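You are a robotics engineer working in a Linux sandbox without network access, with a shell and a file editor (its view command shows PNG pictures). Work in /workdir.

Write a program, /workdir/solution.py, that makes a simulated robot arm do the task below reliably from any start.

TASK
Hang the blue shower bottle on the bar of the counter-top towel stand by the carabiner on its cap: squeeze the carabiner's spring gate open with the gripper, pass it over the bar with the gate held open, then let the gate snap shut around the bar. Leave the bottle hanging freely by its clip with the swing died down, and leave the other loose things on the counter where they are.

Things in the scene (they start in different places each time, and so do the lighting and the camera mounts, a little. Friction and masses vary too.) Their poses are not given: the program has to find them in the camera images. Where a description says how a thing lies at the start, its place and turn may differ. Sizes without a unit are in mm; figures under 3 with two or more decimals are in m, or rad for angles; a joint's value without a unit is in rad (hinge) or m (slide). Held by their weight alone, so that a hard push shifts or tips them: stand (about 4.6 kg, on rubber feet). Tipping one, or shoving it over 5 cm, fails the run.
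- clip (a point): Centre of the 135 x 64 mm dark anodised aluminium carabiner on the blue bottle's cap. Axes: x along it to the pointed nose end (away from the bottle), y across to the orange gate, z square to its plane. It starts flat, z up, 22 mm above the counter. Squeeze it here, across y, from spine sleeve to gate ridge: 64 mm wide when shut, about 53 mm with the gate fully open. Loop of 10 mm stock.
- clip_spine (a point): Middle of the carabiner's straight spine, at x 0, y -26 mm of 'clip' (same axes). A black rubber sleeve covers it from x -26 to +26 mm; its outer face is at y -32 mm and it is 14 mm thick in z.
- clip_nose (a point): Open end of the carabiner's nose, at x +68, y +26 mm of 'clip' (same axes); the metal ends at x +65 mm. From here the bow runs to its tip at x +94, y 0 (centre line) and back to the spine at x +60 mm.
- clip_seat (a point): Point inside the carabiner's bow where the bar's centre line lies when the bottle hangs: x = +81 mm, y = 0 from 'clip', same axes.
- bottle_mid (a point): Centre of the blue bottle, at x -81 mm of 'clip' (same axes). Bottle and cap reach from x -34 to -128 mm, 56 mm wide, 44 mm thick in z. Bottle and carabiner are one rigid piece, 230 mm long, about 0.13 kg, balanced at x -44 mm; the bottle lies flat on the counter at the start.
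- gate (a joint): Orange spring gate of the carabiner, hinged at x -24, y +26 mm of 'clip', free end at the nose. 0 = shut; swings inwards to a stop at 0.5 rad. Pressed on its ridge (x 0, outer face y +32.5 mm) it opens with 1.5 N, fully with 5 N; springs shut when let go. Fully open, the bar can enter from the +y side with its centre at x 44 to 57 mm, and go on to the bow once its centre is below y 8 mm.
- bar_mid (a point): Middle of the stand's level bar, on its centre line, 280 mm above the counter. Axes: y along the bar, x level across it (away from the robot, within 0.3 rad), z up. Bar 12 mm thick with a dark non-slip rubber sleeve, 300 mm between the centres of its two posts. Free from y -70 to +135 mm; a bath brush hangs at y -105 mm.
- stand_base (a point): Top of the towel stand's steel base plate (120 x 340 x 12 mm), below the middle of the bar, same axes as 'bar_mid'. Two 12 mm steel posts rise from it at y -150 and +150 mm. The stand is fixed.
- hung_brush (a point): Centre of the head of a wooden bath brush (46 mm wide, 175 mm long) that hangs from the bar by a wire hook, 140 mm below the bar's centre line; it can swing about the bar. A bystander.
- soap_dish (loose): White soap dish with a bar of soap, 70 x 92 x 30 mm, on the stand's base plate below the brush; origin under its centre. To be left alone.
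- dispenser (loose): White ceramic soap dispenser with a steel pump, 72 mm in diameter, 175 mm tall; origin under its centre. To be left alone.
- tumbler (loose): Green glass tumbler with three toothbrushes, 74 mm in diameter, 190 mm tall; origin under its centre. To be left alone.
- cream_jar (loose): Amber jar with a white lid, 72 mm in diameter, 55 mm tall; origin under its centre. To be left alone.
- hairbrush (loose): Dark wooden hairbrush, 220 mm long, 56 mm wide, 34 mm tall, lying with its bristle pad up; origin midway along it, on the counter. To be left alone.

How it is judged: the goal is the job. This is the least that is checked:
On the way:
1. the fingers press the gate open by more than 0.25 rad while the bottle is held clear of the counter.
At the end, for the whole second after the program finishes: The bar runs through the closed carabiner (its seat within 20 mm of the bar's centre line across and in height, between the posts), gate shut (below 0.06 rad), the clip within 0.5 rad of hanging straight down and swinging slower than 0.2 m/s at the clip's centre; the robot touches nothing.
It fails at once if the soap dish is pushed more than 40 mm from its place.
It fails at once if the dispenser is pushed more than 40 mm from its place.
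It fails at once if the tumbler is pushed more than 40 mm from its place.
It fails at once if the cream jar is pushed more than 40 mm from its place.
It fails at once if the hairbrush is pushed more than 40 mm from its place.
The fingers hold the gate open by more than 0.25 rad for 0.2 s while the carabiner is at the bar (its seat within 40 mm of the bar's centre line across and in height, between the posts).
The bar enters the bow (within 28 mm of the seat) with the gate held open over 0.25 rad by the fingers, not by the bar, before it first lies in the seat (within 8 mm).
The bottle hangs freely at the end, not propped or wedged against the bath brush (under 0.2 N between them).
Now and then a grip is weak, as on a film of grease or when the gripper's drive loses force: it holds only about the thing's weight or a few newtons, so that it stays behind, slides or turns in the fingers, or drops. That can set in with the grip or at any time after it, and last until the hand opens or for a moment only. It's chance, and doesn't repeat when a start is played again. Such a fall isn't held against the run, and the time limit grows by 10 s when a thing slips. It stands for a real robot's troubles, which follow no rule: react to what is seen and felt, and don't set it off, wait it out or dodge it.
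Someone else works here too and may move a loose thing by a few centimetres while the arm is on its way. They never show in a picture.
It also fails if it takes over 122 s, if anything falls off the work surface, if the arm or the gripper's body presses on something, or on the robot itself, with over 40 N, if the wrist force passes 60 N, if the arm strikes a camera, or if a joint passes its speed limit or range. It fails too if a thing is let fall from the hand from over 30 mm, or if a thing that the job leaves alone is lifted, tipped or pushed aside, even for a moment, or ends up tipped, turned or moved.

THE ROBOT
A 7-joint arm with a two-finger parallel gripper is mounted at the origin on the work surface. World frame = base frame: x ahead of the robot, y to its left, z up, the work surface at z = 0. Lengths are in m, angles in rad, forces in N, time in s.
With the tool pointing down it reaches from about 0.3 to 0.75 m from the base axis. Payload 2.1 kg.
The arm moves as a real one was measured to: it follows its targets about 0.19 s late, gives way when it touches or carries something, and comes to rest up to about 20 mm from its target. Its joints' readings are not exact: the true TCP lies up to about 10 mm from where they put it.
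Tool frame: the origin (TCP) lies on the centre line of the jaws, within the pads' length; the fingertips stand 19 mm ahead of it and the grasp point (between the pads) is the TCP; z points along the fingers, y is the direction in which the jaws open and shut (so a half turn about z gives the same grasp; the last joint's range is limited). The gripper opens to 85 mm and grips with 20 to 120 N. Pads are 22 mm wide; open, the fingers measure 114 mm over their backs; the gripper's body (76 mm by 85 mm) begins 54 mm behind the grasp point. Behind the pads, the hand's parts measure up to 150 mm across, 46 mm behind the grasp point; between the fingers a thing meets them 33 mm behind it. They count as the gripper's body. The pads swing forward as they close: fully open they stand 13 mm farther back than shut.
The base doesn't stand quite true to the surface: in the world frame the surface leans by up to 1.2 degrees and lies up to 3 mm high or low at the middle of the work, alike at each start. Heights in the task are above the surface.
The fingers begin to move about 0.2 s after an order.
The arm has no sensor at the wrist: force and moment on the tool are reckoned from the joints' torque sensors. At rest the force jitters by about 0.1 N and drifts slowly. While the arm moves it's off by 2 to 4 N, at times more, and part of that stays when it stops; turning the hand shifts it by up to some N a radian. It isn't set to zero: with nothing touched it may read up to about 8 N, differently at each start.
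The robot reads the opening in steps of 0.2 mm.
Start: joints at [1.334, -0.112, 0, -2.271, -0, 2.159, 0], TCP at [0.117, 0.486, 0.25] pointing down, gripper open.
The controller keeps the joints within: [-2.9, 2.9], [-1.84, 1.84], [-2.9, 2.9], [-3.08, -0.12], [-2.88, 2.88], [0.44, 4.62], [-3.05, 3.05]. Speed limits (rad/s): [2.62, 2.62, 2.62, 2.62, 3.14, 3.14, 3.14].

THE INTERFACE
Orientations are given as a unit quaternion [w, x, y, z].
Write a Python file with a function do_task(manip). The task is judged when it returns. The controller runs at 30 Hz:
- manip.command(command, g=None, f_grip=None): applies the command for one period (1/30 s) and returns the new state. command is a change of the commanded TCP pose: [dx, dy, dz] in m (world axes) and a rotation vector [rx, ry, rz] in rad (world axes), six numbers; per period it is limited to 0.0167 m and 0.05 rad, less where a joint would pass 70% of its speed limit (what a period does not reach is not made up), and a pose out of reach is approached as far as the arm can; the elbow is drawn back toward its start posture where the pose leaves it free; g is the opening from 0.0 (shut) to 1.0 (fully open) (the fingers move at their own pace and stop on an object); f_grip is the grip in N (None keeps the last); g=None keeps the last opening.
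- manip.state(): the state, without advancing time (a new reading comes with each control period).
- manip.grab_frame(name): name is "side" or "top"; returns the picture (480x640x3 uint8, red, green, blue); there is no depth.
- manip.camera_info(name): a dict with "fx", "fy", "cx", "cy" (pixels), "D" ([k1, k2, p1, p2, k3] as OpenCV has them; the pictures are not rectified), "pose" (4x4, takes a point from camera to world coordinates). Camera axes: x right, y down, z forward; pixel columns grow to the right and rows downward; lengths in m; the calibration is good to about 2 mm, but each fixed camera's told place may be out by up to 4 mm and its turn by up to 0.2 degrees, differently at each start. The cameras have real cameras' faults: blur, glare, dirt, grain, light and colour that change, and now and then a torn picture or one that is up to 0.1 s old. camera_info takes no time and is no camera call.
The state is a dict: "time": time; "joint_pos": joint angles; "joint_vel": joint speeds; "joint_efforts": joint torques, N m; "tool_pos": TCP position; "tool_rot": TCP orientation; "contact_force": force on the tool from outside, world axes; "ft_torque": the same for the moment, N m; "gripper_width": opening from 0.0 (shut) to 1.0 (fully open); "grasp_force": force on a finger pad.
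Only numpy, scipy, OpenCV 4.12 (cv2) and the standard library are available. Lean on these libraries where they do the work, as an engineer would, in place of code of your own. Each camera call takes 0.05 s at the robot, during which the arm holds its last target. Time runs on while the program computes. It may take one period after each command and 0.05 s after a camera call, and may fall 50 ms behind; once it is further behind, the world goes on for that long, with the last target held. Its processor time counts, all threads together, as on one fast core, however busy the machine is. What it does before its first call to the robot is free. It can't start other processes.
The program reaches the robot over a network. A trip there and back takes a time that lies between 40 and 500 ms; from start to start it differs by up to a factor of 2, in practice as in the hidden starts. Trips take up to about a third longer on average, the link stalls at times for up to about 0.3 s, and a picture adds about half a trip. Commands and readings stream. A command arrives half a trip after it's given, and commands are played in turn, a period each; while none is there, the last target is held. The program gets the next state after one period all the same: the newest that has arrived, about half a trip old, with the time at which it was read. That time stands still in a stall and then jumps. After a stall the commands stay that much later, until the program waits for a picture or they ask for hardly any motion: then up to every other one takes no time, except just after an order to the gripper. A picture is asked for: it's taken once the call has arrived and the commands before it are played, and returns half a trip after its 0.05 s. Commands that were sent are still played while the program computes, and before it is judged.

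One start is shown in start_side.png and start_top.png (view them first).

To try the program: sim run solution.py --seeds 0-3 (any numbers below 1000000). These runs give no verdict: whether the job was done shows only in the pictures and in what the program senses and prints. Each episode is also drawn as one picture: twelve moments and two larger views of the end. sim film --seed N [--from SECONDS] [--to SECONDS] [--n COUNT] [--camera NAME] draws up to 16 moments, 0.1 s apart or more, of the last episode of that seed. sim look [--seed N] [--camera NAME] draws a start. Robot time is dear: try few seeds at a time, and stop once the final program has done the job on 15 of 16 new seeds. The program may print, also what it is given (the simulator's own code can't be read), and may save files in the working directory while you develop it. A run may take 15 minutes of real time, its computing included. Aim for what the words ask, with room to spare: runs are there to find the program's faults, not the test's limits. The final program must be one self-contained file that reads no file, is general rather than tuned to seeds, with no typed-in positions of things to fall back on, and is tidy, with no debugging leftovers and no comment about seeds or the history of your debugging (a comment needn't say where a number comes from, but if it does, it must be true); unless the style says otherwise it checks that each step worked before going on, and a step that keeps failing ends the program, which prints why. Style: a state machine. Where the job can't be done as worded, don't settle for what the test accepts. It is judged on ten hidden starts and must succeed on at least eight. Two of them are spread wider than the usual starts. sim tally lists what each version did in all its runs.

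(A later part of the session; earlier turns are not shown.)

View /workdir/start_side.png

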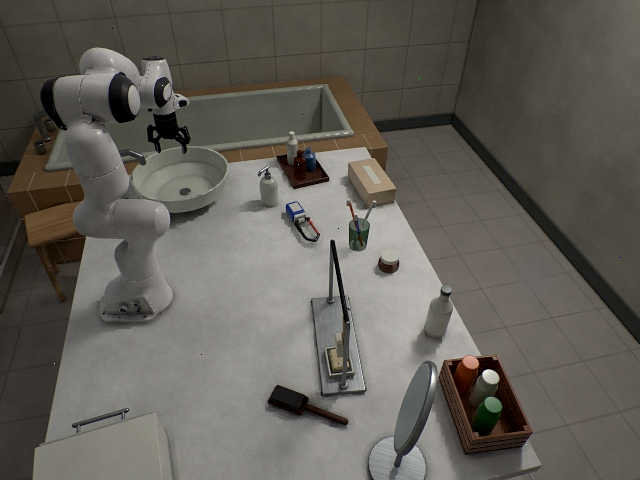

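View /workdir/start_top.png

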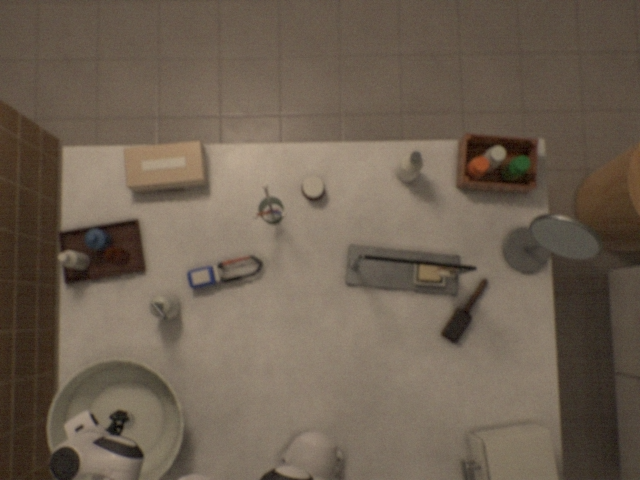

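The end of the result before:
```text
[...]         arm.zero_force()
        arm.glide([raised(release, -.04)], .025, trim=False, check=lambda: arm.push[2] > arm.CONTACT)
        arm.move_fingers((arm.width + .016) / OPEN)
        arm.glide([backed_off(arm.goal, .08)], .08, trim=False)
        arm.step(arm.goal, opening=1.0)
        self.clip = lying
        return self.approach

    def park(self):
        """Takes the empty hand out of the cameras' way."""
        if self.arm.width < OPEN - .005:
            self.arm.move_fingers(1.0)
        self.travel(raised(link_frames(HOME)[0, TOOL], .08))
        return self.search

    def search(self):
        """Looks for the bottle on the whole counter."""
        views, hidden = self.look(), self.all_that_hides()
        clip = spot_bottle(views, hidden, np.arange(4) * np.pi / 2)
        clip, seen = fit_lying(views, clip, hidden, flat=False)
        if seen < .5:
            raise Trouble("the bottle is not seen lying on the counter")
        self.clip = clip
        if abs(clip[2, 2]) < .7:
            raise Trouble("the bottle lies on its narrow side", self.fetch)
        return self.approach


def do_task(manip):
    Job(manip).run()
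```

```bash
cd /workdir && export OMP_NUM_THREADS=1 OPENBLAS_NUM_THREADS=1 && python3 - <<'E'
s=open("/workdir/solution.py").read()
def rep(a,b,n=1):
    global s
    assert s.count(a)==n,(a,s.count(a)); s=s.replace(a,b)
rep('''        H = cv2.getPerspectiveTransform(np.float32(corners), np.float32(grid([0, len(xs) - 1], [0, len(ys) - 1])))
''','''        cells = grid([0, len(xs) - 1], [0, len(ys) - 1])
        H = cv2.getPerspectiveTransform(np.float32(corners), np.float32(cells))
''')
rep('''np.linspace(-.2, .2, 5), np.linspace(-.3, .3, 13), [-.3, 0, .3])''','''np.linspace(-.2, .2, 5),
                   np.linspace(-.3, .3, 13), [-.3, 0, .3])''')
rep('''    dark_neck = ((at(side, side_light, 0, -.03, .1) - at(side, soft(side_light, 1), 0, 0, .14)) / .2).clip(-1, 1)
''','''    neck_contrast = at(side, side_light, 0, -.03, .1) - at(side, soft(side_light, 1), 0, 0, .14)
    dark_neck = (neck_contrast / .2).clip(-1, 1)
''')
rep('''    tool = pose(turn([0, -tilt, 0])) @ FACE_DOWN @ (HALF_TURN if turned else np.eye(4)) @ pose(pos=(0, 0, -depth))
''','''    downward = FACE_DOWN @ HALF_TURN if turned else FACE_DOWN
    tool = pose(turn([0, -tilt, 0])) @ downward @ pose(pos=(0, 0, -depth))
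''')
rep('''        threading = [self.THREADING_SWING, .35 if self.lean else max(self.twist, .5), self.lean]
        swing, twist, lean = (1 - lowered) * np.array(threading) + lowered * np.array([self.swing, self.twist, 0])
        rot = turn([0, self.side * swing, 0]) @ turn([0, 0, self.side * twist]) @ NOSE_UP @ turn([0, -lean, 0])
''','''        threading = np.array([self.THREADING_SWING, .35 if self.lean else max(self.twist, .5), self.lean])
        release = np.array([self.swing, self.twist, 0])
        swing, twist, lean = (threading + lowered * (release - threading)) * [self.side, self.side, -1]
        rot = turn([0, swing, 0]) @ turn([0, 0, twist]) @ NOSE_UP @ turn([0, lean, 0])
''')
rep('''        return np.array(rooms + [self.gap(frames[:, TOOL] @ grip, *solid, self.spheres) for grip, solid in held])
''','''        rooms += [self.gap(frames[:, TOOL] @ grip, *solid, self.spheres) for grip, solid in held]
        return np.array(rooms)
''')
rep('''            _, room, merit, q_stage = plan_hanging(stand, obstacles, nominal_grip(tilt, turned, face_down), face_down)
''','''            grip = nominal_grip(tilt, turned, face_down)
            _, room, merit, q_stage = plan_hanging(stand, obstacles, grip, face_down)
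''')
rep('''        return [("arm", apply(frames[link], points) + self.shift, radius) for link, points, radius in ARM_SOLIDS]''',
'''        return [("arm", apply(frames[link], points) + self.shift, radius)
                for link, points, radius in ARM_SOLIDS]''')
rep('''        moved = np.abs(pose_error(inv(nominal_grip(self.tilt, self.turned, self.face_down)) @ grip, np.eye(4)))
''','''        meant = nominal_grip(self.tilt, self.turned, self.face_down)
        moved = np.abs(pose_error(inv(meant) @ grip, np.eye(4)))
''')
rep('''        arm.add_shift(fit_hand(views[:1], arm.tool, arm.width, self.stand_parts() + placed(clip, bottle_parts()),
                               [.015, .015, .0003]))
''','''        not_hand = self.stand_parts() + placed(clip, bottle_parts())
        arm.add_shift(fit_hand(views[:1], arm.tool, arm.width, not_hand, [.015, .015, .0003]))
''')
rep('''        hanging, room, *_ = plan_hanging(self.stand, self.obstacles, grip, self.face_down, [self.hanging.side])
''','''        same_side = [self.hanging.side]
        hanging, room, *_ = plan_hanging(self.stand, self.obstacles, grip, self.face_down, same_side)
''')
rep('''        self.travel(raised(place, arm.goal[2, 3] - place[2, 3] if near else .23), [self.grip, drooping], check)
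''','''        height = arm.goal[2, 3] - place[2, 3] if near else .23
        self.travel(raised(place, height), [self.grip, drooping], check)
''')
a=s.index("        recovery = {"); b=s.index("        failures = Counter()")
s=s[:a]+'''        recovery = {self.survey: self.survey, self.approach: self.park, self.sight: self.search,
                    self.straddle: self.rise, self.feel_counter: self.rise, self.grasp: self.rise,
                    self.lift: self.put_down, self.carry: self.check_hold, self.aim: self.check_hold,
                    self.line_up: self.back_out, self.thread: self.back_out, self.confirm: self.back_out,
                    self.lower: self.lower, self.release: self.release, self.watch: self.search,
                    self.back_out: self.confirm, self.put_down: self.put_down, self.fetch: self.park,
                    self.bring_back: self.bring_back, self.park: self.search, self.search: self.park}
'''+s[b:]
rep('''    def approach(self):
''','''    def approach(self):
        """Chooses the grasp and takes the open hand to just above it."""
''')
rep('''    def grasp(self):
''','''    def grasp(self):
        """Squeezes spine and gate; the fingers' opening tells whether the gate gave way."""
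''')
rep('''    def carry(self):
''','''    def carry(self):
        """Brings the clip beside the bar."""
''')
rep('''    def line_up(self):
''','''    def line_up(self):
        """Brings the gap between gate and nose in line with the bar."""
''')
rep('''    def confirm(self):
''','''    def confirm(self):
        """Looks whether the bar is inside the bow."""
''')
rep('''    def release(self):
''','''    def release(self):
        """Opens the fingers, so that the gate snaps shut, and draws the hand back."""
''')
rep('''    def check_hold(self):
''','''    def check_hold(self):
        """Decides from the fingers' opening how to go on."""
''')
rep('''    def bring_back(self):
''','''    def bring_back(self):
        """Sets the fetched bottle down until it touches the counter, and lets it go."""
''')
rep('''hand is fitted too, so that errors of the cameras and of the joint readings cancel.
''','''hand is fitted too, so that errors of the cameras and of the joint readings cancel.

States: survey, approach, sight, straddle, feel_counter, grasp, lift, carry, aim, line_up, thread,
confirm, lower, release, watch.  A bottle that slips is put down or looked for, and taken anew.
''')
open("/workdir/solution.py","w").write(s)
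for i,l in enumerate(s.split("\n"),1):
    if len(l)>110: print(i,len(l),l)
E
python3 - <<'E'
import solution as a, sol_v41 as b, numpy as np
for args in [(1,-.02,.65,.3,0,False),(-1,.01,.35,.15,.4,False),(1,.01,.5,.45,.15,True)]:
    for lw in (0,.4,1): assert np.allclose(a.Hanging(*args).clip(a.COUNTER,(50,10),lw),b.Hanging(*args).clip(a.COUNTER,(50,10),lw))
for t in (0,1):
    for f in (0,1): assert np.allclose(a.nominal_grip(.2,t,f),b.nominal_grip(.2,t,f))
print("same")
E
grep -n "#" solution.py | grep -v "# ---"; sim run solution.py --seeds 100-103
```

```text
same
73:# The counter's plane in the robot's frame, calibrated from pictures of the stand and the bottle.
78:# A part is (material, points, radius): the convex hull of the points, grown by the radius.
167:# Rounded boxes around the links, by index of the link's frame.
179:# The same around the bottle and the carabiner, in the clip's frame.
613:# Where the bar's centre crosses the clip's plane (x, y), step by step.
838:        self.shift = np.zeros(3)      # where the hand is seen, less where its joints put it
839:        self.bias = np.zeros(6)       # what is added to the goal so that the hand gets there
892:        drift = 4 * norm(change[3:])  # turning the hand shifts the force reading
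992:        self.clip = None                    # the clip's pose where the bottle lies or last lay
993:        self.first_place = None             # the same at the start
994:        self.tilt = self.turned = None      # how the hand takes it
995:        self.grip = None                    # the clip's pose in the tool's frame
997:        self.errand = None                  # where a fetched bottle is let go, and how it then lies
998:        self.felt_shift = None              # the hand's shift as found by touching the counter
1022:    # Helpers
1093:    # States: finding and taking the bottle
1189:    # States: hanging it
1291:    # States: recovering
seed 100: ran (59.28 s, 4.53 s of it while the program computed)
  peaks (forces smoothed over 0.04 s; joint_speed as a share of its limit): {'wrist_N': 15.18, 'joint_speed': 0.26}
  printed:
    The bottle hangs still on the bar.
seed 101: ran (56.43 s, 4.12 s of it while the program computed)
  peaks (forces smoothed over 0.04 s; joint_speed as a share of its limit): {'wrist_N': 12.18, 'joint_speed': 0.33}
  printed:
    The bottle hangs still on the bar.
seed 102: ran (57.69 s, 3.75 s of it while the program computed)
  peaks (forces smoothed over 0.04 s; joint_speed as a share of its limit): {'wrist_N': 13.35, 'joint_speed': 0.22}; upsets: ['bottle was moved 26 mm at 7.3 s']
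  printed:
    The bottle hangs still on the bar.
seed 103: ran (12.26 s, 1.23 s of it while the program computed)
  peaks (forces smoothed over 0.04 s; joint_speed as a share of its limit): {'wrist_N': 0.05, 'joint_speed': 0.0}
  printed:
    1.6 s, survey: the bottle is not seen
    4.6 s, survey: the bottle is not seen
    7.5 s, survey: the bottle is not seen
    10.4 s, survey: the bottle is not seen
    Giving up: survey keeps failing, because the bottle is not seen.
seed 100 drawn, picture: /workdir/pics/film_61_100.png
seed 101 drawn, picture: /workdir/pics/film_61_101.png
seed 102 drawn, picture: /workdir/pics/film_61_102.png
seed 103 drawn, picture: /workdir/pics/film_61_103.png
4 run
```

View /workdir/pics/film_61_103.png

```bash
cd /workdir && cat probe.py; sim look --help 2>&1 | head -20
```

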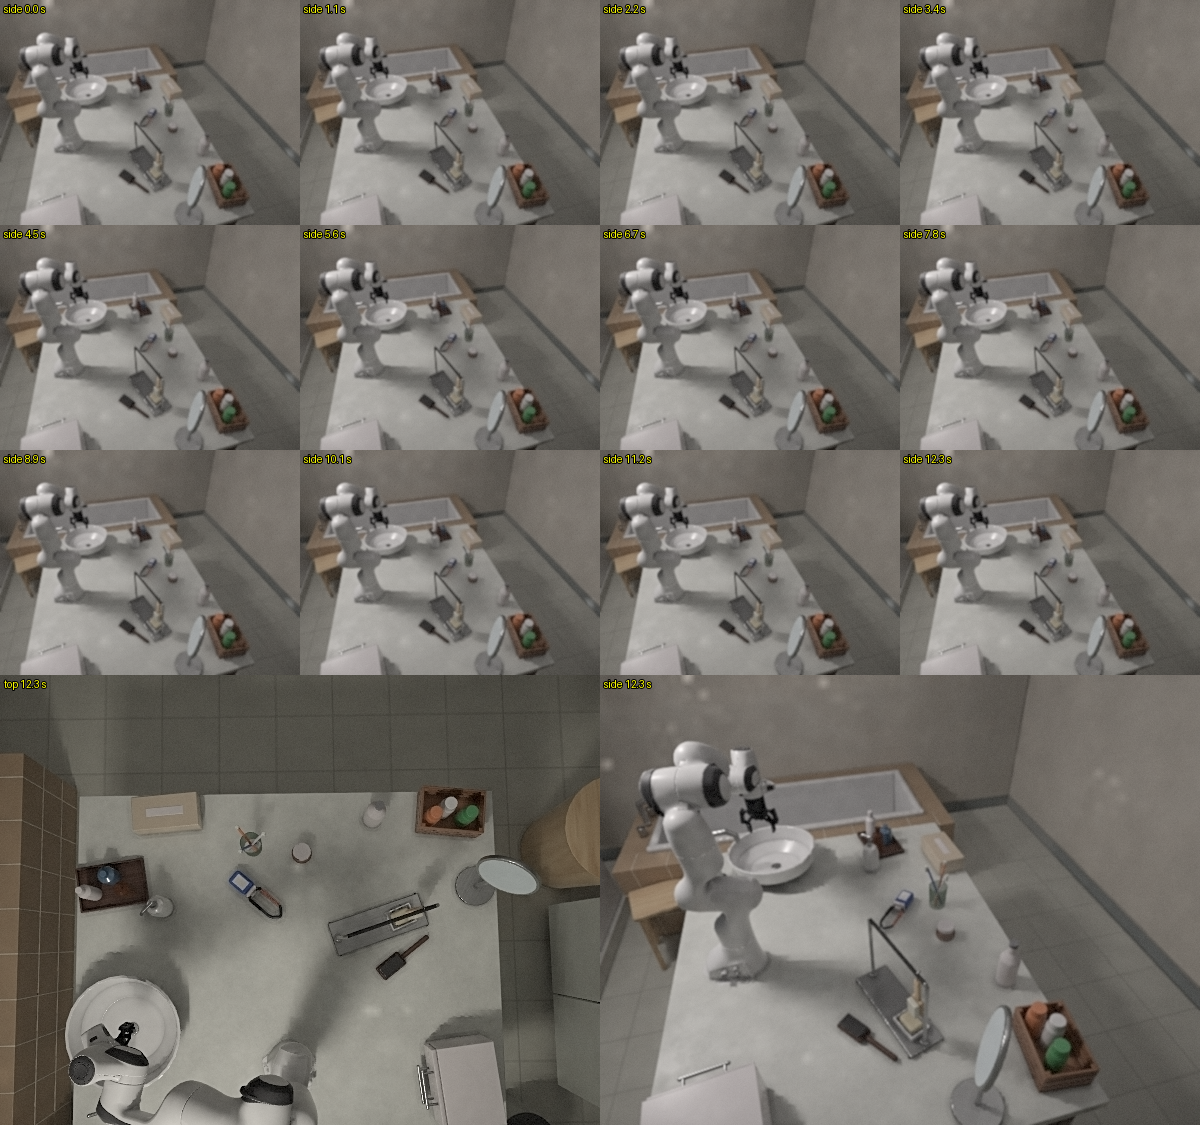

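```text
import numpy as np, cv2, pickle, time, os
def do_task(m):
    out={}
    for c in ("side","top"):
        out[c+"_info"]=m.camera_info(c)
        out[c]=[m.grab_frame(c) for i in range(2)]
    name=f"data/s{time.time_ns()}.pkl"; print(name, round(m.state()["time"],2))
    pickle.dump(out,open(name,"wb"))
usage: sim look [-h] [--seed SEED] [--camera CAMERA]

options:
  -h, --help       show this help message and exit
  --seed SEED
  --camera CAMERA
```

```bash
cd /workdir && export OMP_NUM_THREADS=1 OPENBLAS_NUM_THREADS=1 && cat > grab.sh <<'E'
sim run probe.py --seeds $1 > probe.log 2>&1
python3 - <<'P'
import re,os
for l in open("probe.log"):
    m=re.match(r"seed (\d+):",l)
    if m: seed=m.group(1)
    m=re.search(r"(data/s\d+.pkl)",l)
    if m: os.rename(m.group(1),f"data/{seed}.pkl")
P
E
bash grab.sh 103; bash grab.sh 200-229; cat > t_survey.py <<'E'
from dev import *
import sys
out=[];res={}
for i in eval(sys.argv[1]):
    D=pickle.load(open(f"data/{i}.pkl","rb"))
    V=side,top=[View(Camera(c,D[c+"_info"]),D[c][0]) for c in("side","top")]; P0=side.camera.pose.copy()
    S=spot_stand(top); hid=placed(S,STAND[2:]+BRUSH)
    B0=spot_bottle([top],hid); B,seen=fit_lying([top],B0,hid); align_side_camera(side,B,hid); P1=side.camera.pose.copy()
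    S,s2=fit_stand(V,S); hid=placed(S,STAND[2:]+BRUSH); U=find_uprights(V,hid+placed(B,bottle_parts()))
    B2,s3=fit_lying(V,B,hid); sc=bottle_scores(V,B[None],hid)[:,0]
    room,tilt,tu=plan_grasp(B,S,Obstacles(S,U))
    print(i,f"bottle {seen:.2f} both {s3:.2f} scores {sc.round(2)} stand {s2:.2f}",S[:2,3],B[:2,3],(pose_error(P1,P0)[3:]*1e3).round(1),(pose_error(side.camera.pose,P1)[3:]*1e3).round(1),U[:,:2].ravel().round(2),f"room {room:.2f} {tilt}")
    res[i]=(S,B,U)
    if len(sys.argv)>2:
      for v in V:
        parts=placed(B,bottle_parts())
        im=overlay(v.camera,D[v.camera.name][0],parts,4,110) if sys.argv[2]=="b" else overlay(v.camera,D[v.camera.name][0],parts+placed(S,STAND)+[("u",apply(pose(pos=u),drum(36,0,110)[0]),0) for u in U],1,330,np.array([.58,.03,.05]))
        cv2.putText(im,str(i),(3,14),0,.5,(0,0,255)); out.append(im)
if out: sheet(out,4 if sys.argv[2]=="b" else 6)
pickle.dump(res,open("logs/scenes2.pkl","wb"))
E
python3 t_survey.py "[103,*range(200,230)]"; python3 t_survey.py "[103,200]" b >/dev/null
```

View /workdir/pics/z.png

```text
103 bottle 0.17 both 0.16 scores [0.03 0.21] stand 0.75 [ 0.47  -0.311] [0.095 0.665] [-8.1 -6.3 -8.9] [-0.1 -0.6 -0.7] [ 0.55  0.44  0.76  0.12  0.41 -0.42] room 0.33 -0.2
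200 bottle 0.90 both 0.77 scores [0.73 0.61] stand 0.70 [0.522 0.289] [ 0.59  -0.146] [-3.9  3.   2.2] [ 0.3 -0.2 -0.2] [0.67 0.42 0.79 0.12] room 1.09 0
201 bottle 0.91 both 0.88 scores [0.96 0.64] stand 0.77 [0.611 0.122] [ 0.497 -0.149] [-1.1  1.5  1.3] [0.2 0.4 0.5] [0.48 0.48 0.78 0.06] room 1.09 0
202 bottle 0.86 both 0.79 scores [0.8  0.63] stand 0.75 [0.471 0.198] [ 0.523 -0.152] [-2.6  1.   0.3] [0.1 0.5 0.5] [ 0.5   0.45  0.74  0.1   0.46 -0.26] room 1.01 0
203 bottle 0.89 both 0.78 scores [0.88 0.62] stand 0.72 [0.645 0.135] [ 0.543 -0.198] [2.6 1.1 1.8] [0.2 0.9 1. ] [0.51 0.43 0.79 0.09] room 1.09 0
204 bottle 0.91 both 0.81 scores [0.8  0.65] stand 0.74 [0.494 0.246] [ 0.613 -0.187] [-1.6 -0.8 -1.3] [0.8 0.2 0.4] [0.42 0.47 0.75 0.09] room 1.09 0
205 bottle 0.87 both 0.85 scores [0.76 0.55] stand 0.71 [0.628 0.075] [ 0.573 -0.193] [ 1.  -0.2  0.1] [ 0.3 -0.   0. ] [0.53 0.47 0.76 0.16] room 1.09 0
206 bottle 0.90 both 0.80 scores [0.77 0.63] stand 0.66 [0.638 0.274] [ 0.553 -0.333] [1.8 0.2 0.7] [-0.5  1.4  1.4] [0.48 0.47 0.8  0.06] room 0.58 -0.2
207 bottle 0.88 both 0.71 scores [0.22 0.57] stand 0.79 [0.498 0.129] [ 0.503 -0.16 ] [-1.1  1.   0.8] [ 1.  -0.9 -0.7] [ 0.46  0.41  0.75  0.07  0.84 -0.31] room 1.09 0
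208 bottle 0.39 both 0.29 scores [0.4  0.22] stand 0.82 [0.647 0.228] [0.589 0.554] [-4.2 14.1 13.8] [ 0.2 -0.   0. ] [0.46 0.49 0.77 0.02] room 0.31 -0.2
209 bottle 0.89 both 0.83 scores [0.91 0.61] stand 0.80 [ 0.541 -0.208] [0.577 0.163] [-3.9  1.3  0.3] [ 0.9 -0.   0.2] [0.51 0.42 0.78 0.04] room 1.09 0
210 bottle 0.88 both 0.85 scores [0.76 0.64] stand 0.69 [ 0.542 -0.287] [0.465 0.213] [-6.7 -0.2 -1.9] [ 0.6 -0.1  0. ] [0.52 0.44 0.72 0.1 ] room 0.92 0
211 bottle 0.87 both 0.80 scores [0.77 0.48] stand 0.69 [0.659 0.166] [ 0.575 -0.04 ] [-1.4  3.3  3. ] [ 0.2 -0.6 -0.5] [0.5  0.43 0.8  0.18] room 1.09 0
212 bottle 0.86 both 0.75 scores [0.73 0.58] stand 0.75 [ 0.404 -0.336] [0.518 0.146] [ 1.9 -1.2 -0.8] [0.8 0.6 0.8] [0.48 0.41 0.77 0.09] room 1.07 0
213 bottle 0.76 both 0.67 scores [0.51 0.46] stand 0.72 [ 0.56  -0.082] [0.572 0.274] [3.3 0.9 1.8] [ 1.4 -0.9 -0.6] [0.45 0.43 0.72 0.16] room 1.09 0
214 bottle 0.91 both 0.81 scores [0.83 0.62] stand 0.76 [0.549 0.261] [ 0.496 -0.203] [-4.8  2.1  0.8] [ 0.9 -0.4 -0.2] [ 0.84 -0.31  0.79  0.1   0.49  0.5 ] room 1.09 0
215 bottle 0.91 both 0.79 scores [0.86 0.64] stand 0.80 [0.643 0.166] [ 0.575 -0.326] [-2.8  2.4  1.7] [ 0.4 -0.7 -0.6] [0.48 0.43 0.79 0.14] room 1.09 0
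216 bottle 0.89 both 0.79 scores [0.7 0.6] stand 0.78 [0.547 0.16 ] [ 0.627 -0.172] [3.6 0.2 1.1] [0.2 0.1 0.2] [0.48 0.47 0.77 0.13] room 1.09 0
217 bottle 0.88 both 0.85 scores [0.65 0.59] stand 0.83 [0.64  0.174] [ 0.533 -0.099] [ 3.9 -1.5 -0.7] [-1.1  0.4  0.2] [0.51 0.39 0.78 0.06] room 0.93 0
218 bottle 0.91 both 0.83 scores [0.49 0.56] stand 0.78 [0.564 0.194] [ 0.588 -0.28 ] [-5.5 -1.  -2.4] [0.8 0.7 1. ] [ 0.51  0.43  0.79  0.08  0.84 -0.33] room 1.09 0
219 bottle 0.92 both 0.86 scores [0.78 0.61] stand 0.78 [ 0.504 -0.217] [0.604 0.115] [1.3 2.3 2.8] [1.1 0.  0.2] [0.54 0.4  0.72 0.08] room 0.04 0
220 bottle 0.87 both 0.84 scores [0.71 0.65] stand 0.74 [ 0.423 -0.244] [0.477 0.11 ] [ 4.3 -1.   0.2] [ 1.1 -0.9 -0.7] [0.49 0.46 0.78 0.12] room 1.07 0
221 bottle 0.90 both 0.84 scores [0.89 0.58] stand 0.71 [0.449 0.176] [ 0.457 -0.19 ] [1.8 2.5 2.9] [ 1.6 -0.4  0. ] [ 0.44  0.43  0.78  0.07  0.44 -0.31] room 0.91 0
222 bottle 0.79 both 0.83 scores [0.88 0.54] stand 0.71 [ 0.464 -0.351] [0.439 0.245] [1.9 0.2 0.6] [ 0.9 -0.6 -0.4] [0.48 0.42 0.75 0.15] room 1.07 0
223 bottle 0.84 both 0.80 scores [0.56 0.57] stand 0.76 [ 0.452 -0.109] [0.467 0.29 ] [ 1.3 -1.3 -1. ] [1.  0.  0.3] [0.5  0.43 0.8  0.12] room 0.87 0
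224 bottle 0.89 both 0.80 scores [0.73 0.63] stand 0.78 [ 0.664 -0.115] [0.617 0.169] [ 0.3 -1.6 -1.7] [ 1.5 -0.7 -0.4] [0.49 0.4  0.66 0.56] room 1.09 0
225 bottle 0.91 both 0.76 scores [0.76 0.63] stand 0.80 [0.494 0.148] [ 0.556 -0.067] [1.1 0.2 0.5] [ 0.9 -0.7 -0.5] [0.46 0.42 0.76 0.12] room -0.25 -0.4
226 bottle 0.89 both 0.84 scores [0.74 0.58] stand 0.81 [0.648 0.203] [ 0.564 -0.271] [-3.4 -3.2 -4.1] [0.5 1.3 1.4] [ 0.44  0.48  0.82  0.06  0.85 -0.31] room 1.09 0
227 bottle 0.89 both 0.85 scores [0.55 0.55] stand 0.78 [ 0.564 -0.283] [0.653 0.108] [ 3.6 -0.2  0.6] [ 0.9 -0.3 -0.1] [ 0.51  0.42  0.76  0.07  0.85 -0.31] room -0.12 0
228 bottle 0.86 both 0.75 scores [0.85 0.47] stand 0.80 [0.459 0.072] [ 0.448 -0.283] [ 2.6 -0.1  0.6] [ 0.9 -0.6 -0.4] [ 0.47  0.45  0.78  0.15  0.85 -0.3 ] room 1.09 0
229 bottle 0.89 both 0.86 scores [0.72 0.63] stand 0.78 [ 0.563 -0.192] [0.557 0.146] [ 3.1 -0.3  0.5] [ 0.5 -0.3 -0.1] [0.44 0.5  0.78 0.05] room 1.09 0
```

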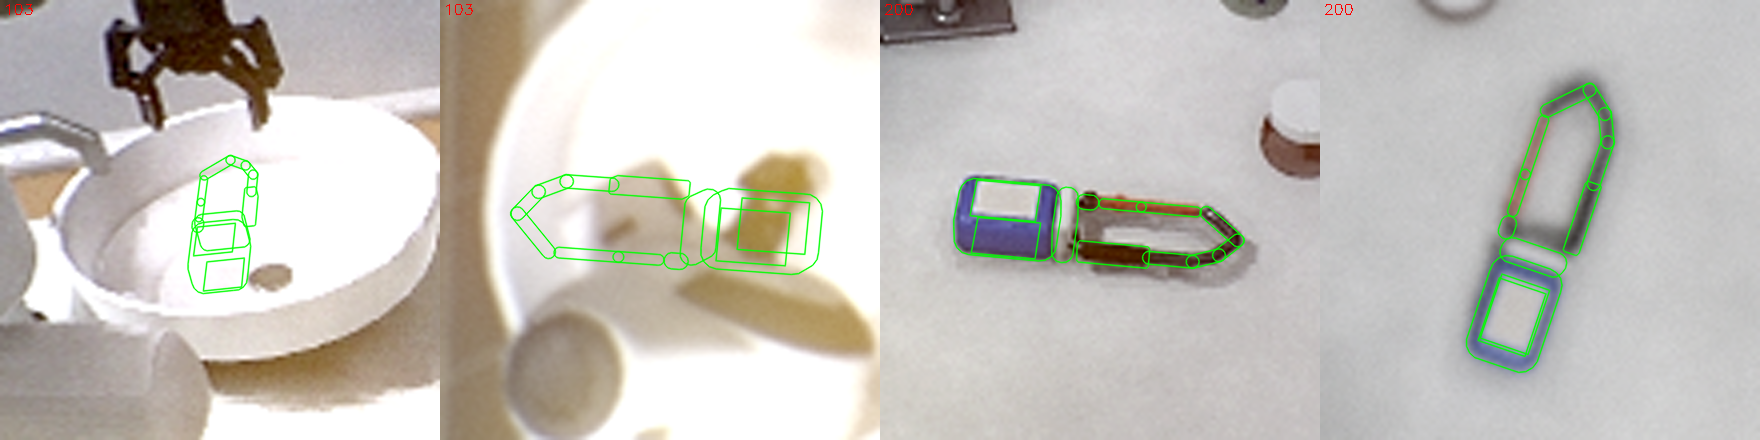

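```bash
cd /workdir && export OMP_NUM_THREADS=1 OPENBLAS_NUM_THREADS=1 && python3 t_survey.py "[103,208,207,200,224,219,225,227,213]" a >/dev/null; python3 - <<'E'
import pickle,cv2,numpy as np
ims=[pickle.load(open(f"data/{i}.pkl","rb"))["top"][0][...,::-1] for i in (103,208)]
cv2.imwrite("pics/y.png",np.hstack(ims))
E
```

View /workdir/pics/z.png

View /workdir/pics/y.png

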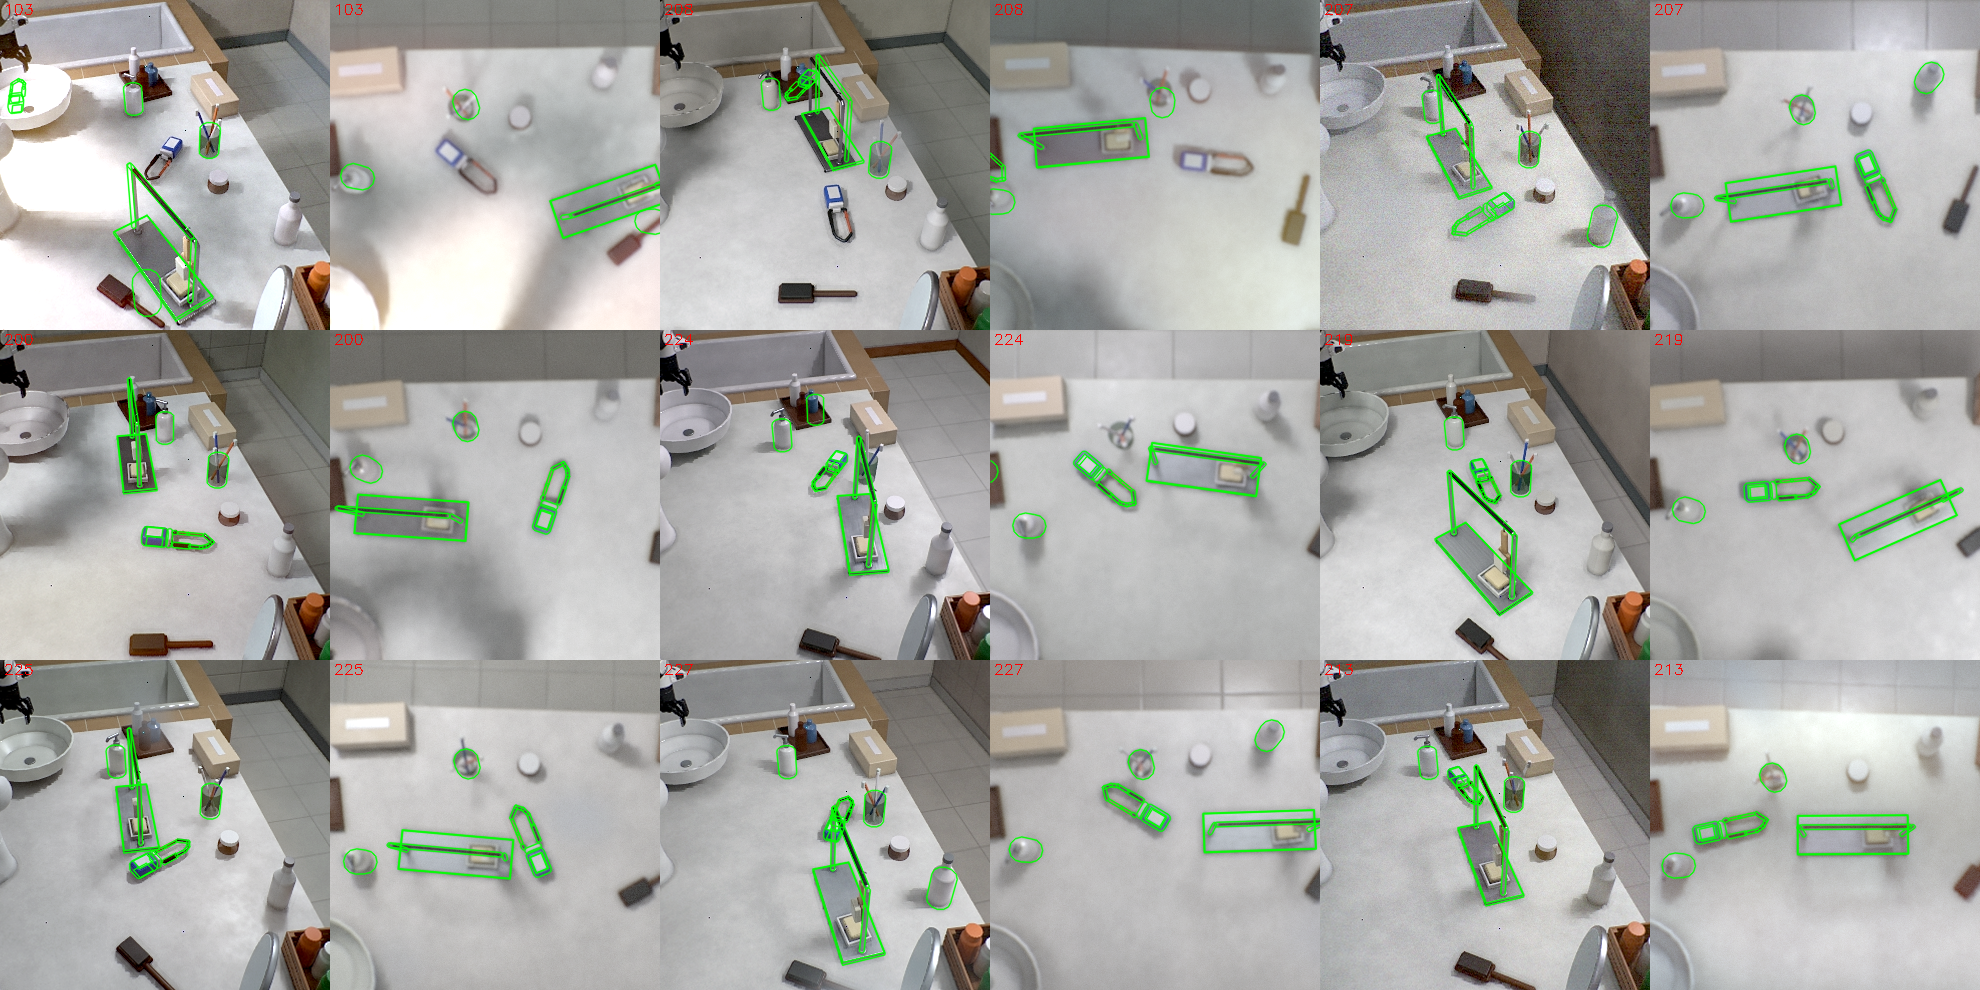

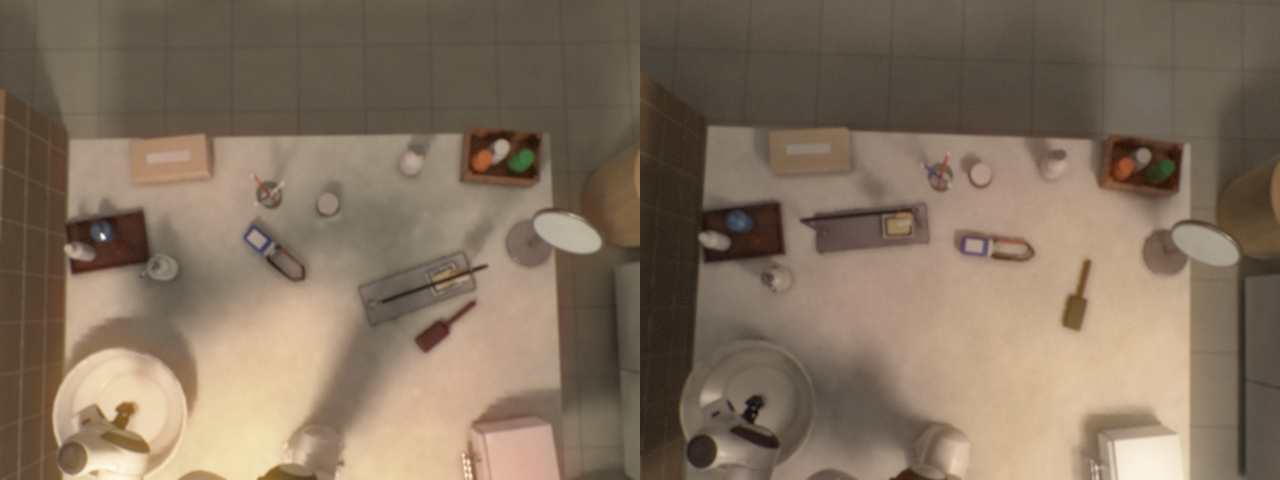

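```bash
cd /workdir && export OMP_NUM_THREADS=1 OPENBLAS_NUM_THREADS=1 && python3 - <<'E'
import pickle
for s in range(20,28):
    L=pickle.load(open(f"logs/r{s}.pkl","rb")); D={}
    for c in("side","top"):
        D[c+"_info"]=L["info"][c]; D[c]=[[f[1] for f in L["frames"] if f[0]==c][0]]*2
    pickle.dump(D,open(f"data/{s}.pkl","wb"))
s=open("/workdir/solution.py").read()
def rep(a,b,n=1):
    global s
    assert s.count(a)==n,(a,s.count(a)); s=s.replace(a,b)
rep('''    top = views[-1]
    xs, ys = np.arange(.1, .9, .004), np.arange(-.7, .7, .004)
    blue = top.on_plane(detail(top.image[..., BLUE], 6).clip(.04) - .04, raised(COUNTER, .03), xs, ys)
    blue = cv2.GaussianBlur(blue, (0, 0), 8)
    cells = np.argwhere(blue == cv2.dilate(blue, np.ones((15, 15))))
    blobs = [pose(pos=(xs[i], ys[j], 0)) for j, i in cells[np.argsort(-blue[tuple(cells.T)])[:3]]]
''','''    xs, ys = np.arange(.1, .9, .004), np.arange(-.7, .7, .004)
    side, top = (cv2.GaussianBlur(view.on_plane(detail(view.image[..., BLUE], 6).clip(.04) - .04,
                                                raised(COUNTER, .03), xs, ys), (0, 0), 8) for view in views)
    blue = top * (side + .01)
    cells = np.argwhere(blue == cv2.dilate(blue, np.ones((15, 15))))
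    blobs = [pose(pos=(xs[i], ys[j], 0)) for j, i in cells[np.argsort(-blue[tuple(cells.T)])[:4]]]
    if "DBG" in globals(): DBG(blue,cells,xs,ys)
''')
rep("spot_bottle([top], self.stand_parts())","spot_bottle(views, self.stand_parts())")
open("/workdir/solution.py","w").write(s)
E
cat > t_spot.py <<'E'
from dev import *
import solution,sys
def DBG(blue,cells,xs,ys):
    global blobs
    c=cells[np.argsort(-blue[tuple(cells.T)])[:6]]; blobs=[(xs[i],ys[j],blue[j,i]) for j,i in c]
solution.DBG=DBG
res={}
for i in [*range(18),*range(20,28),103,*range(200,230)]:
  D=pickle.load(open(f"data/{i}.pkl","rb")); line=f"{i}"
  for k in (0,1):
    V=side,top=[View(Camera(c,D[c+"_info"]),D[c][k]) for c in("side","top")]
    S=spot_stand(top); hid=placed(S,STAND[2:]+BRUSH); t=time.process_time()
    B0=spot_bottle(V,hid); t=time.process_time()-t; B,seen=fit_lying([top],B0,hid)
    c=apply(B,[(-.089,0,0)])[0]; d=[np.hypot(b[0]-c[0],b[1]-c[1]) for b in blobs]; r=int(np.argmin(d))
    line+=f" | seen {seen:.2f} rank {r} off {d[r]*1e3:.0f} ratio {blobs[r][2]/max(b[2] for n,b in enumerate(blobs) if n!=r):.1f} moved {norm(B[:3,3]-B0[:3,3])*1e3:.0f}"
  print(line,f"{t:.2f}")
E
python3 t_spot.py
```

```text
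0 | seen 0.88 rank 1 off 21 ratio 0.6 moved 8 | seen 0.88 rank 1 off 21 ratio 0.6 moved 8 0.27
1 | seen 0.91 rank 1 off 6 ratio 0.7 moved 2 | seen 0.91 rank 1 off 6 ratio 0.7 moved 2 0.28
2 | seen 0.85 rank 2 off 8 ratio 0.9 moved 3 | seen 0.87 rank 1 off 8 ratio 0.9 moved 3 0.29
3 | seen 0.79 rank 2 off 9 ratio 0.2 moved 3 | seen 0.79 rank 2 off 9 ratio 0.2 moved 3 0.30
4 | seen 0.80 rank 3 off 22 ratio 0.2 moved 3 | seen 0.81 rank 3 off 22 ratio 0.2 moved 3 0.26
5 | seen 0.92 rank 1 off 7 ratio 0.6 moved 2 | seen 0.92 rank 1 off 7 ratio 0.6 moved 2 0.29
6 | seen 0.87 rank 2 off 11 ratio 0.3 moved 1 | seen 0.87 rank 2 off 11 ratio 0.3 moved 1 0.27
7 | seen 0.88 rank 1 off 9 ratio 0.3 moved 2 | seen 0.88 rank 1 off 9 ratio 0.3 moved 2 0.28
8 | seen 0.81 rank 2 off 10 ratio 0.2 moved 3 | seen 0.80 rank 2 off 10 ratio 0.2 moved 3 0.27
9 | seen 0.82 rank 2 off 14 ratio 0.6 moved 5 | seen 0.83 rank 2 off 12 ratio 0.6 moved 5 0.24
10 | seen 0.93 rank 1 off 2 ratio 0.6 moved 4 | seen 0.93 rank 1 off 2 ratio 0.6 moved 4 0.30
11 | seen 0.91 rank 0 off 2 ratio 1.1 moved 2 | seen 0.89 rank 1 off 7 ratio 1.0 moved 2 0.30
12 | seen 0.90 rank 2 off 9 ratio 0.5 moved 3 | seen 0.90 rank 2 off 9 ratio 0.5 moved 3 0.27
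13 | seen 0.89 rank 1 off 13 ratio 0.9 moved 4 | seen 0.89 rank 0 off 13 ratio 1.0 moved 4 0.35
14 | seen 0.90 rank 1 off 13 ratio 0.7 moved 4 | seen 0.90 rank 1 off 13 ratio 0.7 moved 1 0.26
15 | seen 0.88 rank 0 off 7 ratio 1.1 moved 1 | seen 0.88 rank 0 off 7 ratio 1.1 moved 1 0.29
16 | seen 0.87 rank 1 off 14 ratio 0.5 moved 2 | seen 0.87 rank 1 off 15 ratio 0.4 moved 2 0.30
17 | seen 0.90 rank 2 off 15 ratio 0.2 moved 6 | seen 0.90 rank 2 off 11 ratio 0.2 moved 5 0.30
20 | seen 0.91 rank 1 off 18 ratio 0.6 moved 1 | seen 0.91 rank 1 off 18 ratio 0.6 moved 1 0.35
21 | seen 0.88 rank 2 off 17 ratio 0.4 moved 6 | seen 0.88 rank 2 off 17 ratio 0.4 moved 6 0.31
22 | seen 0.87 rank 0 off 12 ratio 1.1 moved 3 | seen 0.87 rank 0 off 12 ratio 1.1 moved 3 0.25
23 | seen 0.87 rank 2 off 5 ratio 0.3 moved 6 | seen 0.87 rank 2 off 5 ratio 0.3 moved 6 0.25
24 | seen 0.84 rank 3 off 21 ratio 0.3 moved 5 | seen 0.84 rank 3 off 21 ratio 0.3 moved 5 0.24
25 | seen 0.85 rank 1 off 1 ratio 0.3 moved 5 | seen 0.85 rank 1 off 1 ratio 0.3 moved 5 0.28
26 | seen 0.91 rank 2 off 6 ratio 0.3 moved 4 | seen 0.91 rank 2 off 6 ratio 0.3 moved 4 0.29
27 | seen 0.90 rank 1 off 11 ratio 0.4 moved 4 | seen 0.90 rank 1 off 11 ratio 0.4 moved 4 0.29
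103 | seen 0.88 rank 2 off 12 ratio 0.3 moved 4 | seen 0.88 rank 3 off 12 ratio 0.3 moved 4 0.27
200 | seen 0.90 rank 2 off 10 ratio 0.3 moved 3 | seen 0.90 rank 2 off 10 ratio 0.3 moved 3 0.26
201 | seen 0.91 rank 2 off 3 ratio 0.4 moved 2 | seen 0.91 rank 2 off 3 ratio 0.4 moved 2 0.26
202 | seen 0.86 rank 2 off 2 ratio 0.3 moved 2 | seen 0.86 rank 2 off 3 ratio 0.3 moved 2 0.24
203 | seen 0.89 rank 2 off 5 ratio 0.4 moved 5 | seen 0.89 rank 2 off 5 ratio 0.4 moved 5 0.25
204 | seen 0.91 rank 2 off 4 ratio 0.4 moved 3 | seen 0.91 rank 2 off 4 ratio 0.4 moved 3 0.26
205 | seen 0.87 rank 1 off 6 ratio 0.9 moved 1 | seen 0.87 rank 1 off 6 ratio 1.0 moved 1 0.23
206 | seen 0.90 rank 1 off 3 ratio 0.5 moved 2 | seen 0.90 rank 1 off 3 ratio 0.5 moved 2 0.24
207 | seen 0.88 rank 2 off 14 ratio 0.2 moved 2 | seen 0.88 rank 2 off 14 ratio 0.1 moved 2 0.25
208 | seen 0.80 rank 2 off 8 ratio 0.3 moved 8 | seen 0.81 rank 2 off 8 ratio 0.3 moved 3 0.32
209 | seen 0.89 rank 2 off 11 ratio 0.4 moved 3 | seen 0.89 rank 2 off 11 ratio 0.5 moved 3 0.26
210 | seen 0.88 rank 1 off 8 ratio 0.4 moved 2 | seen 0.88 rank 1 off 4 ratio 0.4 moved 2 0.28
211 | seen 0.87 rank 1 off 11 ratio 0.7 moved 5 | seen 0.88 rank 1 off 11 ratio 0.7 moved 5 0.28
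212 | seen 0.86 rank 1 off 18 ratio 0.5 moved 4 | seen 0.86 rank 1 off 18 ratio 0.5 moved 4 0.28
213 | seen 0.76 rank 2 off 17 ratio 0.2 moved 1 | seen 0.77 rank 2 off 17 ratio 0.2 moved 1 0.30
214 | seen 0.90 rank 2 off 2 ratio 0.4 moved 6 | seen 0.90 rank 2 off 2 ratio 0.4 moved 6 0.33
215 | seen 0.91 rank 2 off 3 ratio 0.5 moved 3 | seen 0.91 rank 2 off 3 ratio 0.5 moved 3 0.26
216 | seen 0.89 rank 2 off 9 ratio 0.6 moved 6 | seen 0.89 rank 2 off 9 ratio 0.5 moved 6 0.28
217 | seen 0.89 rank 1 off 12 ratio 0.6 moved 4 | seen 0.89 rank 1 off 12 ratio 0.6 moved 4 0.25
218 | seen 0.91 rank 0 off 8 ratio 2.0 moved 6 | seen 0.91 rank 0 off 8 ratio 2.0 moved 6 0.24
219 | seen 0.92 rank 2 off 9 ratio 0.4 moved 5 | seen 0.92 rank 2 off 9 ratio 0.4 moved 5 0.24
220 | seen 0.87 rank 2 off 17 ratio 0.3 moved 5 | seen 0.88 rank 2 off 17 ratio 0.3 moved 5 0.22
221 | seen 0.90 rank 2 off 6 ratio 0.3 moved 3 | seen 0.90 rank 2 off 6 ratio 0.3 moved 3 0.19
222 | seen 0.79 rank 2 off 21 ratio 0.5 moved 5 | seen 0.80 rank 2 off 22 ratio 0.5 moved 5 0.21
223 | seen 0.84 rank 2 off 27 ratio 0.7 moved 9 | seen 0.83 rank 2 off 27 ratio 0.7 moved 9 0.21
224 | seen 0.89 rank 2 off 10 ratio 0.4 moved 1 | seen 0.89 rank 2 off 10 ratio 0.4 moved 1 0.22
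225 | seen 0.91 rank 1 off 9 ratio 0.8 moved 1 | seen 0.92 rank 1 off 9 ratio 0.8 moved 1 0.23
226 | seen 0.88 rank 1 off 7 ratio 0.3 moved 8 | seen 0.89 rank 1 off 8 ratio 0.4 moved 8 0.26
227 | seen 0.89 rank 1 off 23 ratio 0.3 moved 3 | seen 0.89 rank 1 off 23 ratio 0.3 moved 3 0.31
228 | seen 0.86 rank 1 off 6 ratio 0.4 moved 2 | seen 0.86 rank 1 off 6 ratio 0.4 moved 2 0.25
229 | seen 0.89 rank 2 off 18 ratio 0.3 moved 2 | seen 0.89 rank 2 off 18 ratio 0.3 moved 2 0.26
```

```bash
cd /workdir && export OMP_NUM_THREADS=1 OPENBLAS_NUM_THREADS=1 && cat > t_blob.py <<'E'
from dev import *
import os
ids=[*range(18),*range(20,28),103,*range(200,230)]
if not os.path.exists("logs/truth.pkl"):
    T={}
    for i in ids:
        D=pickle.load(open(f"data/{i}.pkl","rb")); V=side,top=[View(Camera(c,D[c+"_info"]),D[c][0]) for c in("side","top")]
        S=spot_stand(top); hid=placed(S,STAND[2:]+BRUSH); B,_=fit_lying([top],spot_bottle(V,hid),hid); align_side_camera(side,B,hid); S,_=fit_stand(V,S); T[i]=(S,B,side.camera.pose)
    pickle.dump(T,open("logs/truth.pkl","wb"))
T=pickle.load(open("logs/truth.pkl","rb"))
xs, ys = np.arange(.1, .9, .004), np.arange(-.7, .7, .004)
def med(b,k): return (cv2.medianBlur(np.uint8((b*200+128).clip(0,255)),k).astype(np.float32)-128)/200
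cues={"detail":lambda b:detail(b,6).clip(.04)-.04,"abs":lambda b:np.minimum(detail(b,6),b).clip(.04)-.04,"med":lambda b:(b-med(b,41)).clip(.04)-.04,"med+abs":lambda b:np.minimum(b-med(b,41),b+.05).clip(.04)-.04,"med+abs clip":lambda b:np.minimum(b-med(b,41),b+.05).clip(.04,.2)-.04}
R={}
for i in ids:
    D=pickle.load(open(f"data/{i}.pkl","rb")); V=[View(Camera(c,D[c+"_info"]),D[c][0]) for c in("side","top")]; c=apply(T[i][1],[(-.089,0,0)])[0]
    for n,f in cues.items():
        s,t=(cv2.GaussianBlur(v.on_plane(f(v.image[...,BLUE]),raised(COUNTER,.03),xs,ys),(0,0),8) for v in V)
        for m,blue in (("top",t),("prod",t*(s+.01))):
            cells=np.argwhere(blue==cv2.dilate(blue,np.ones((15,15)))); cs=cells[np.argsort(-blue[tuple(cells.T)])[:12]]
            d=np.hypot(xs[cs[:,1]]-c[0],ys[cs[:,0]]-c[1]); r=d.argmin(); R.setdefault((n,m),[]).append((r,d[r]*1e3))
for k,v in R.items():
    v=np.array(v); print(k,np.bincount(v[:,0].astype(int)),"off",np.percentile(v[:,1],[50,90,100]).round())
E
python3 t_blob.py
```

```text
('detail', 'top') [ 4  8 43  2] off [ 8. 14. 17.]
('detail', 'prod') [ 4 21 30  2] off [ 9. 19. 27.]
('abs', 'top') [11 46] off [ 8. 14. 17.]
('abs', 'prod') [ 9 48] off [ 9. 18. 27.]
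('med', 'top') [ 1  3 33 20] off [ 6. 11. 14.]
('med', 'prod') [ 4 22 29  2] off [10. 19. 27.]
('med+abs', 'top') [ 2 55] off [ 6. 11. 14.]
('med+abs', 'prod') [ 9 48] off [10. 19. 27.]
('med+abs clip', 'top') [ 2 55] off [ 4.  8. 14.]
('med+abs clip', 'prod') [ 3 54] off [ 8. 14. 22.]
```

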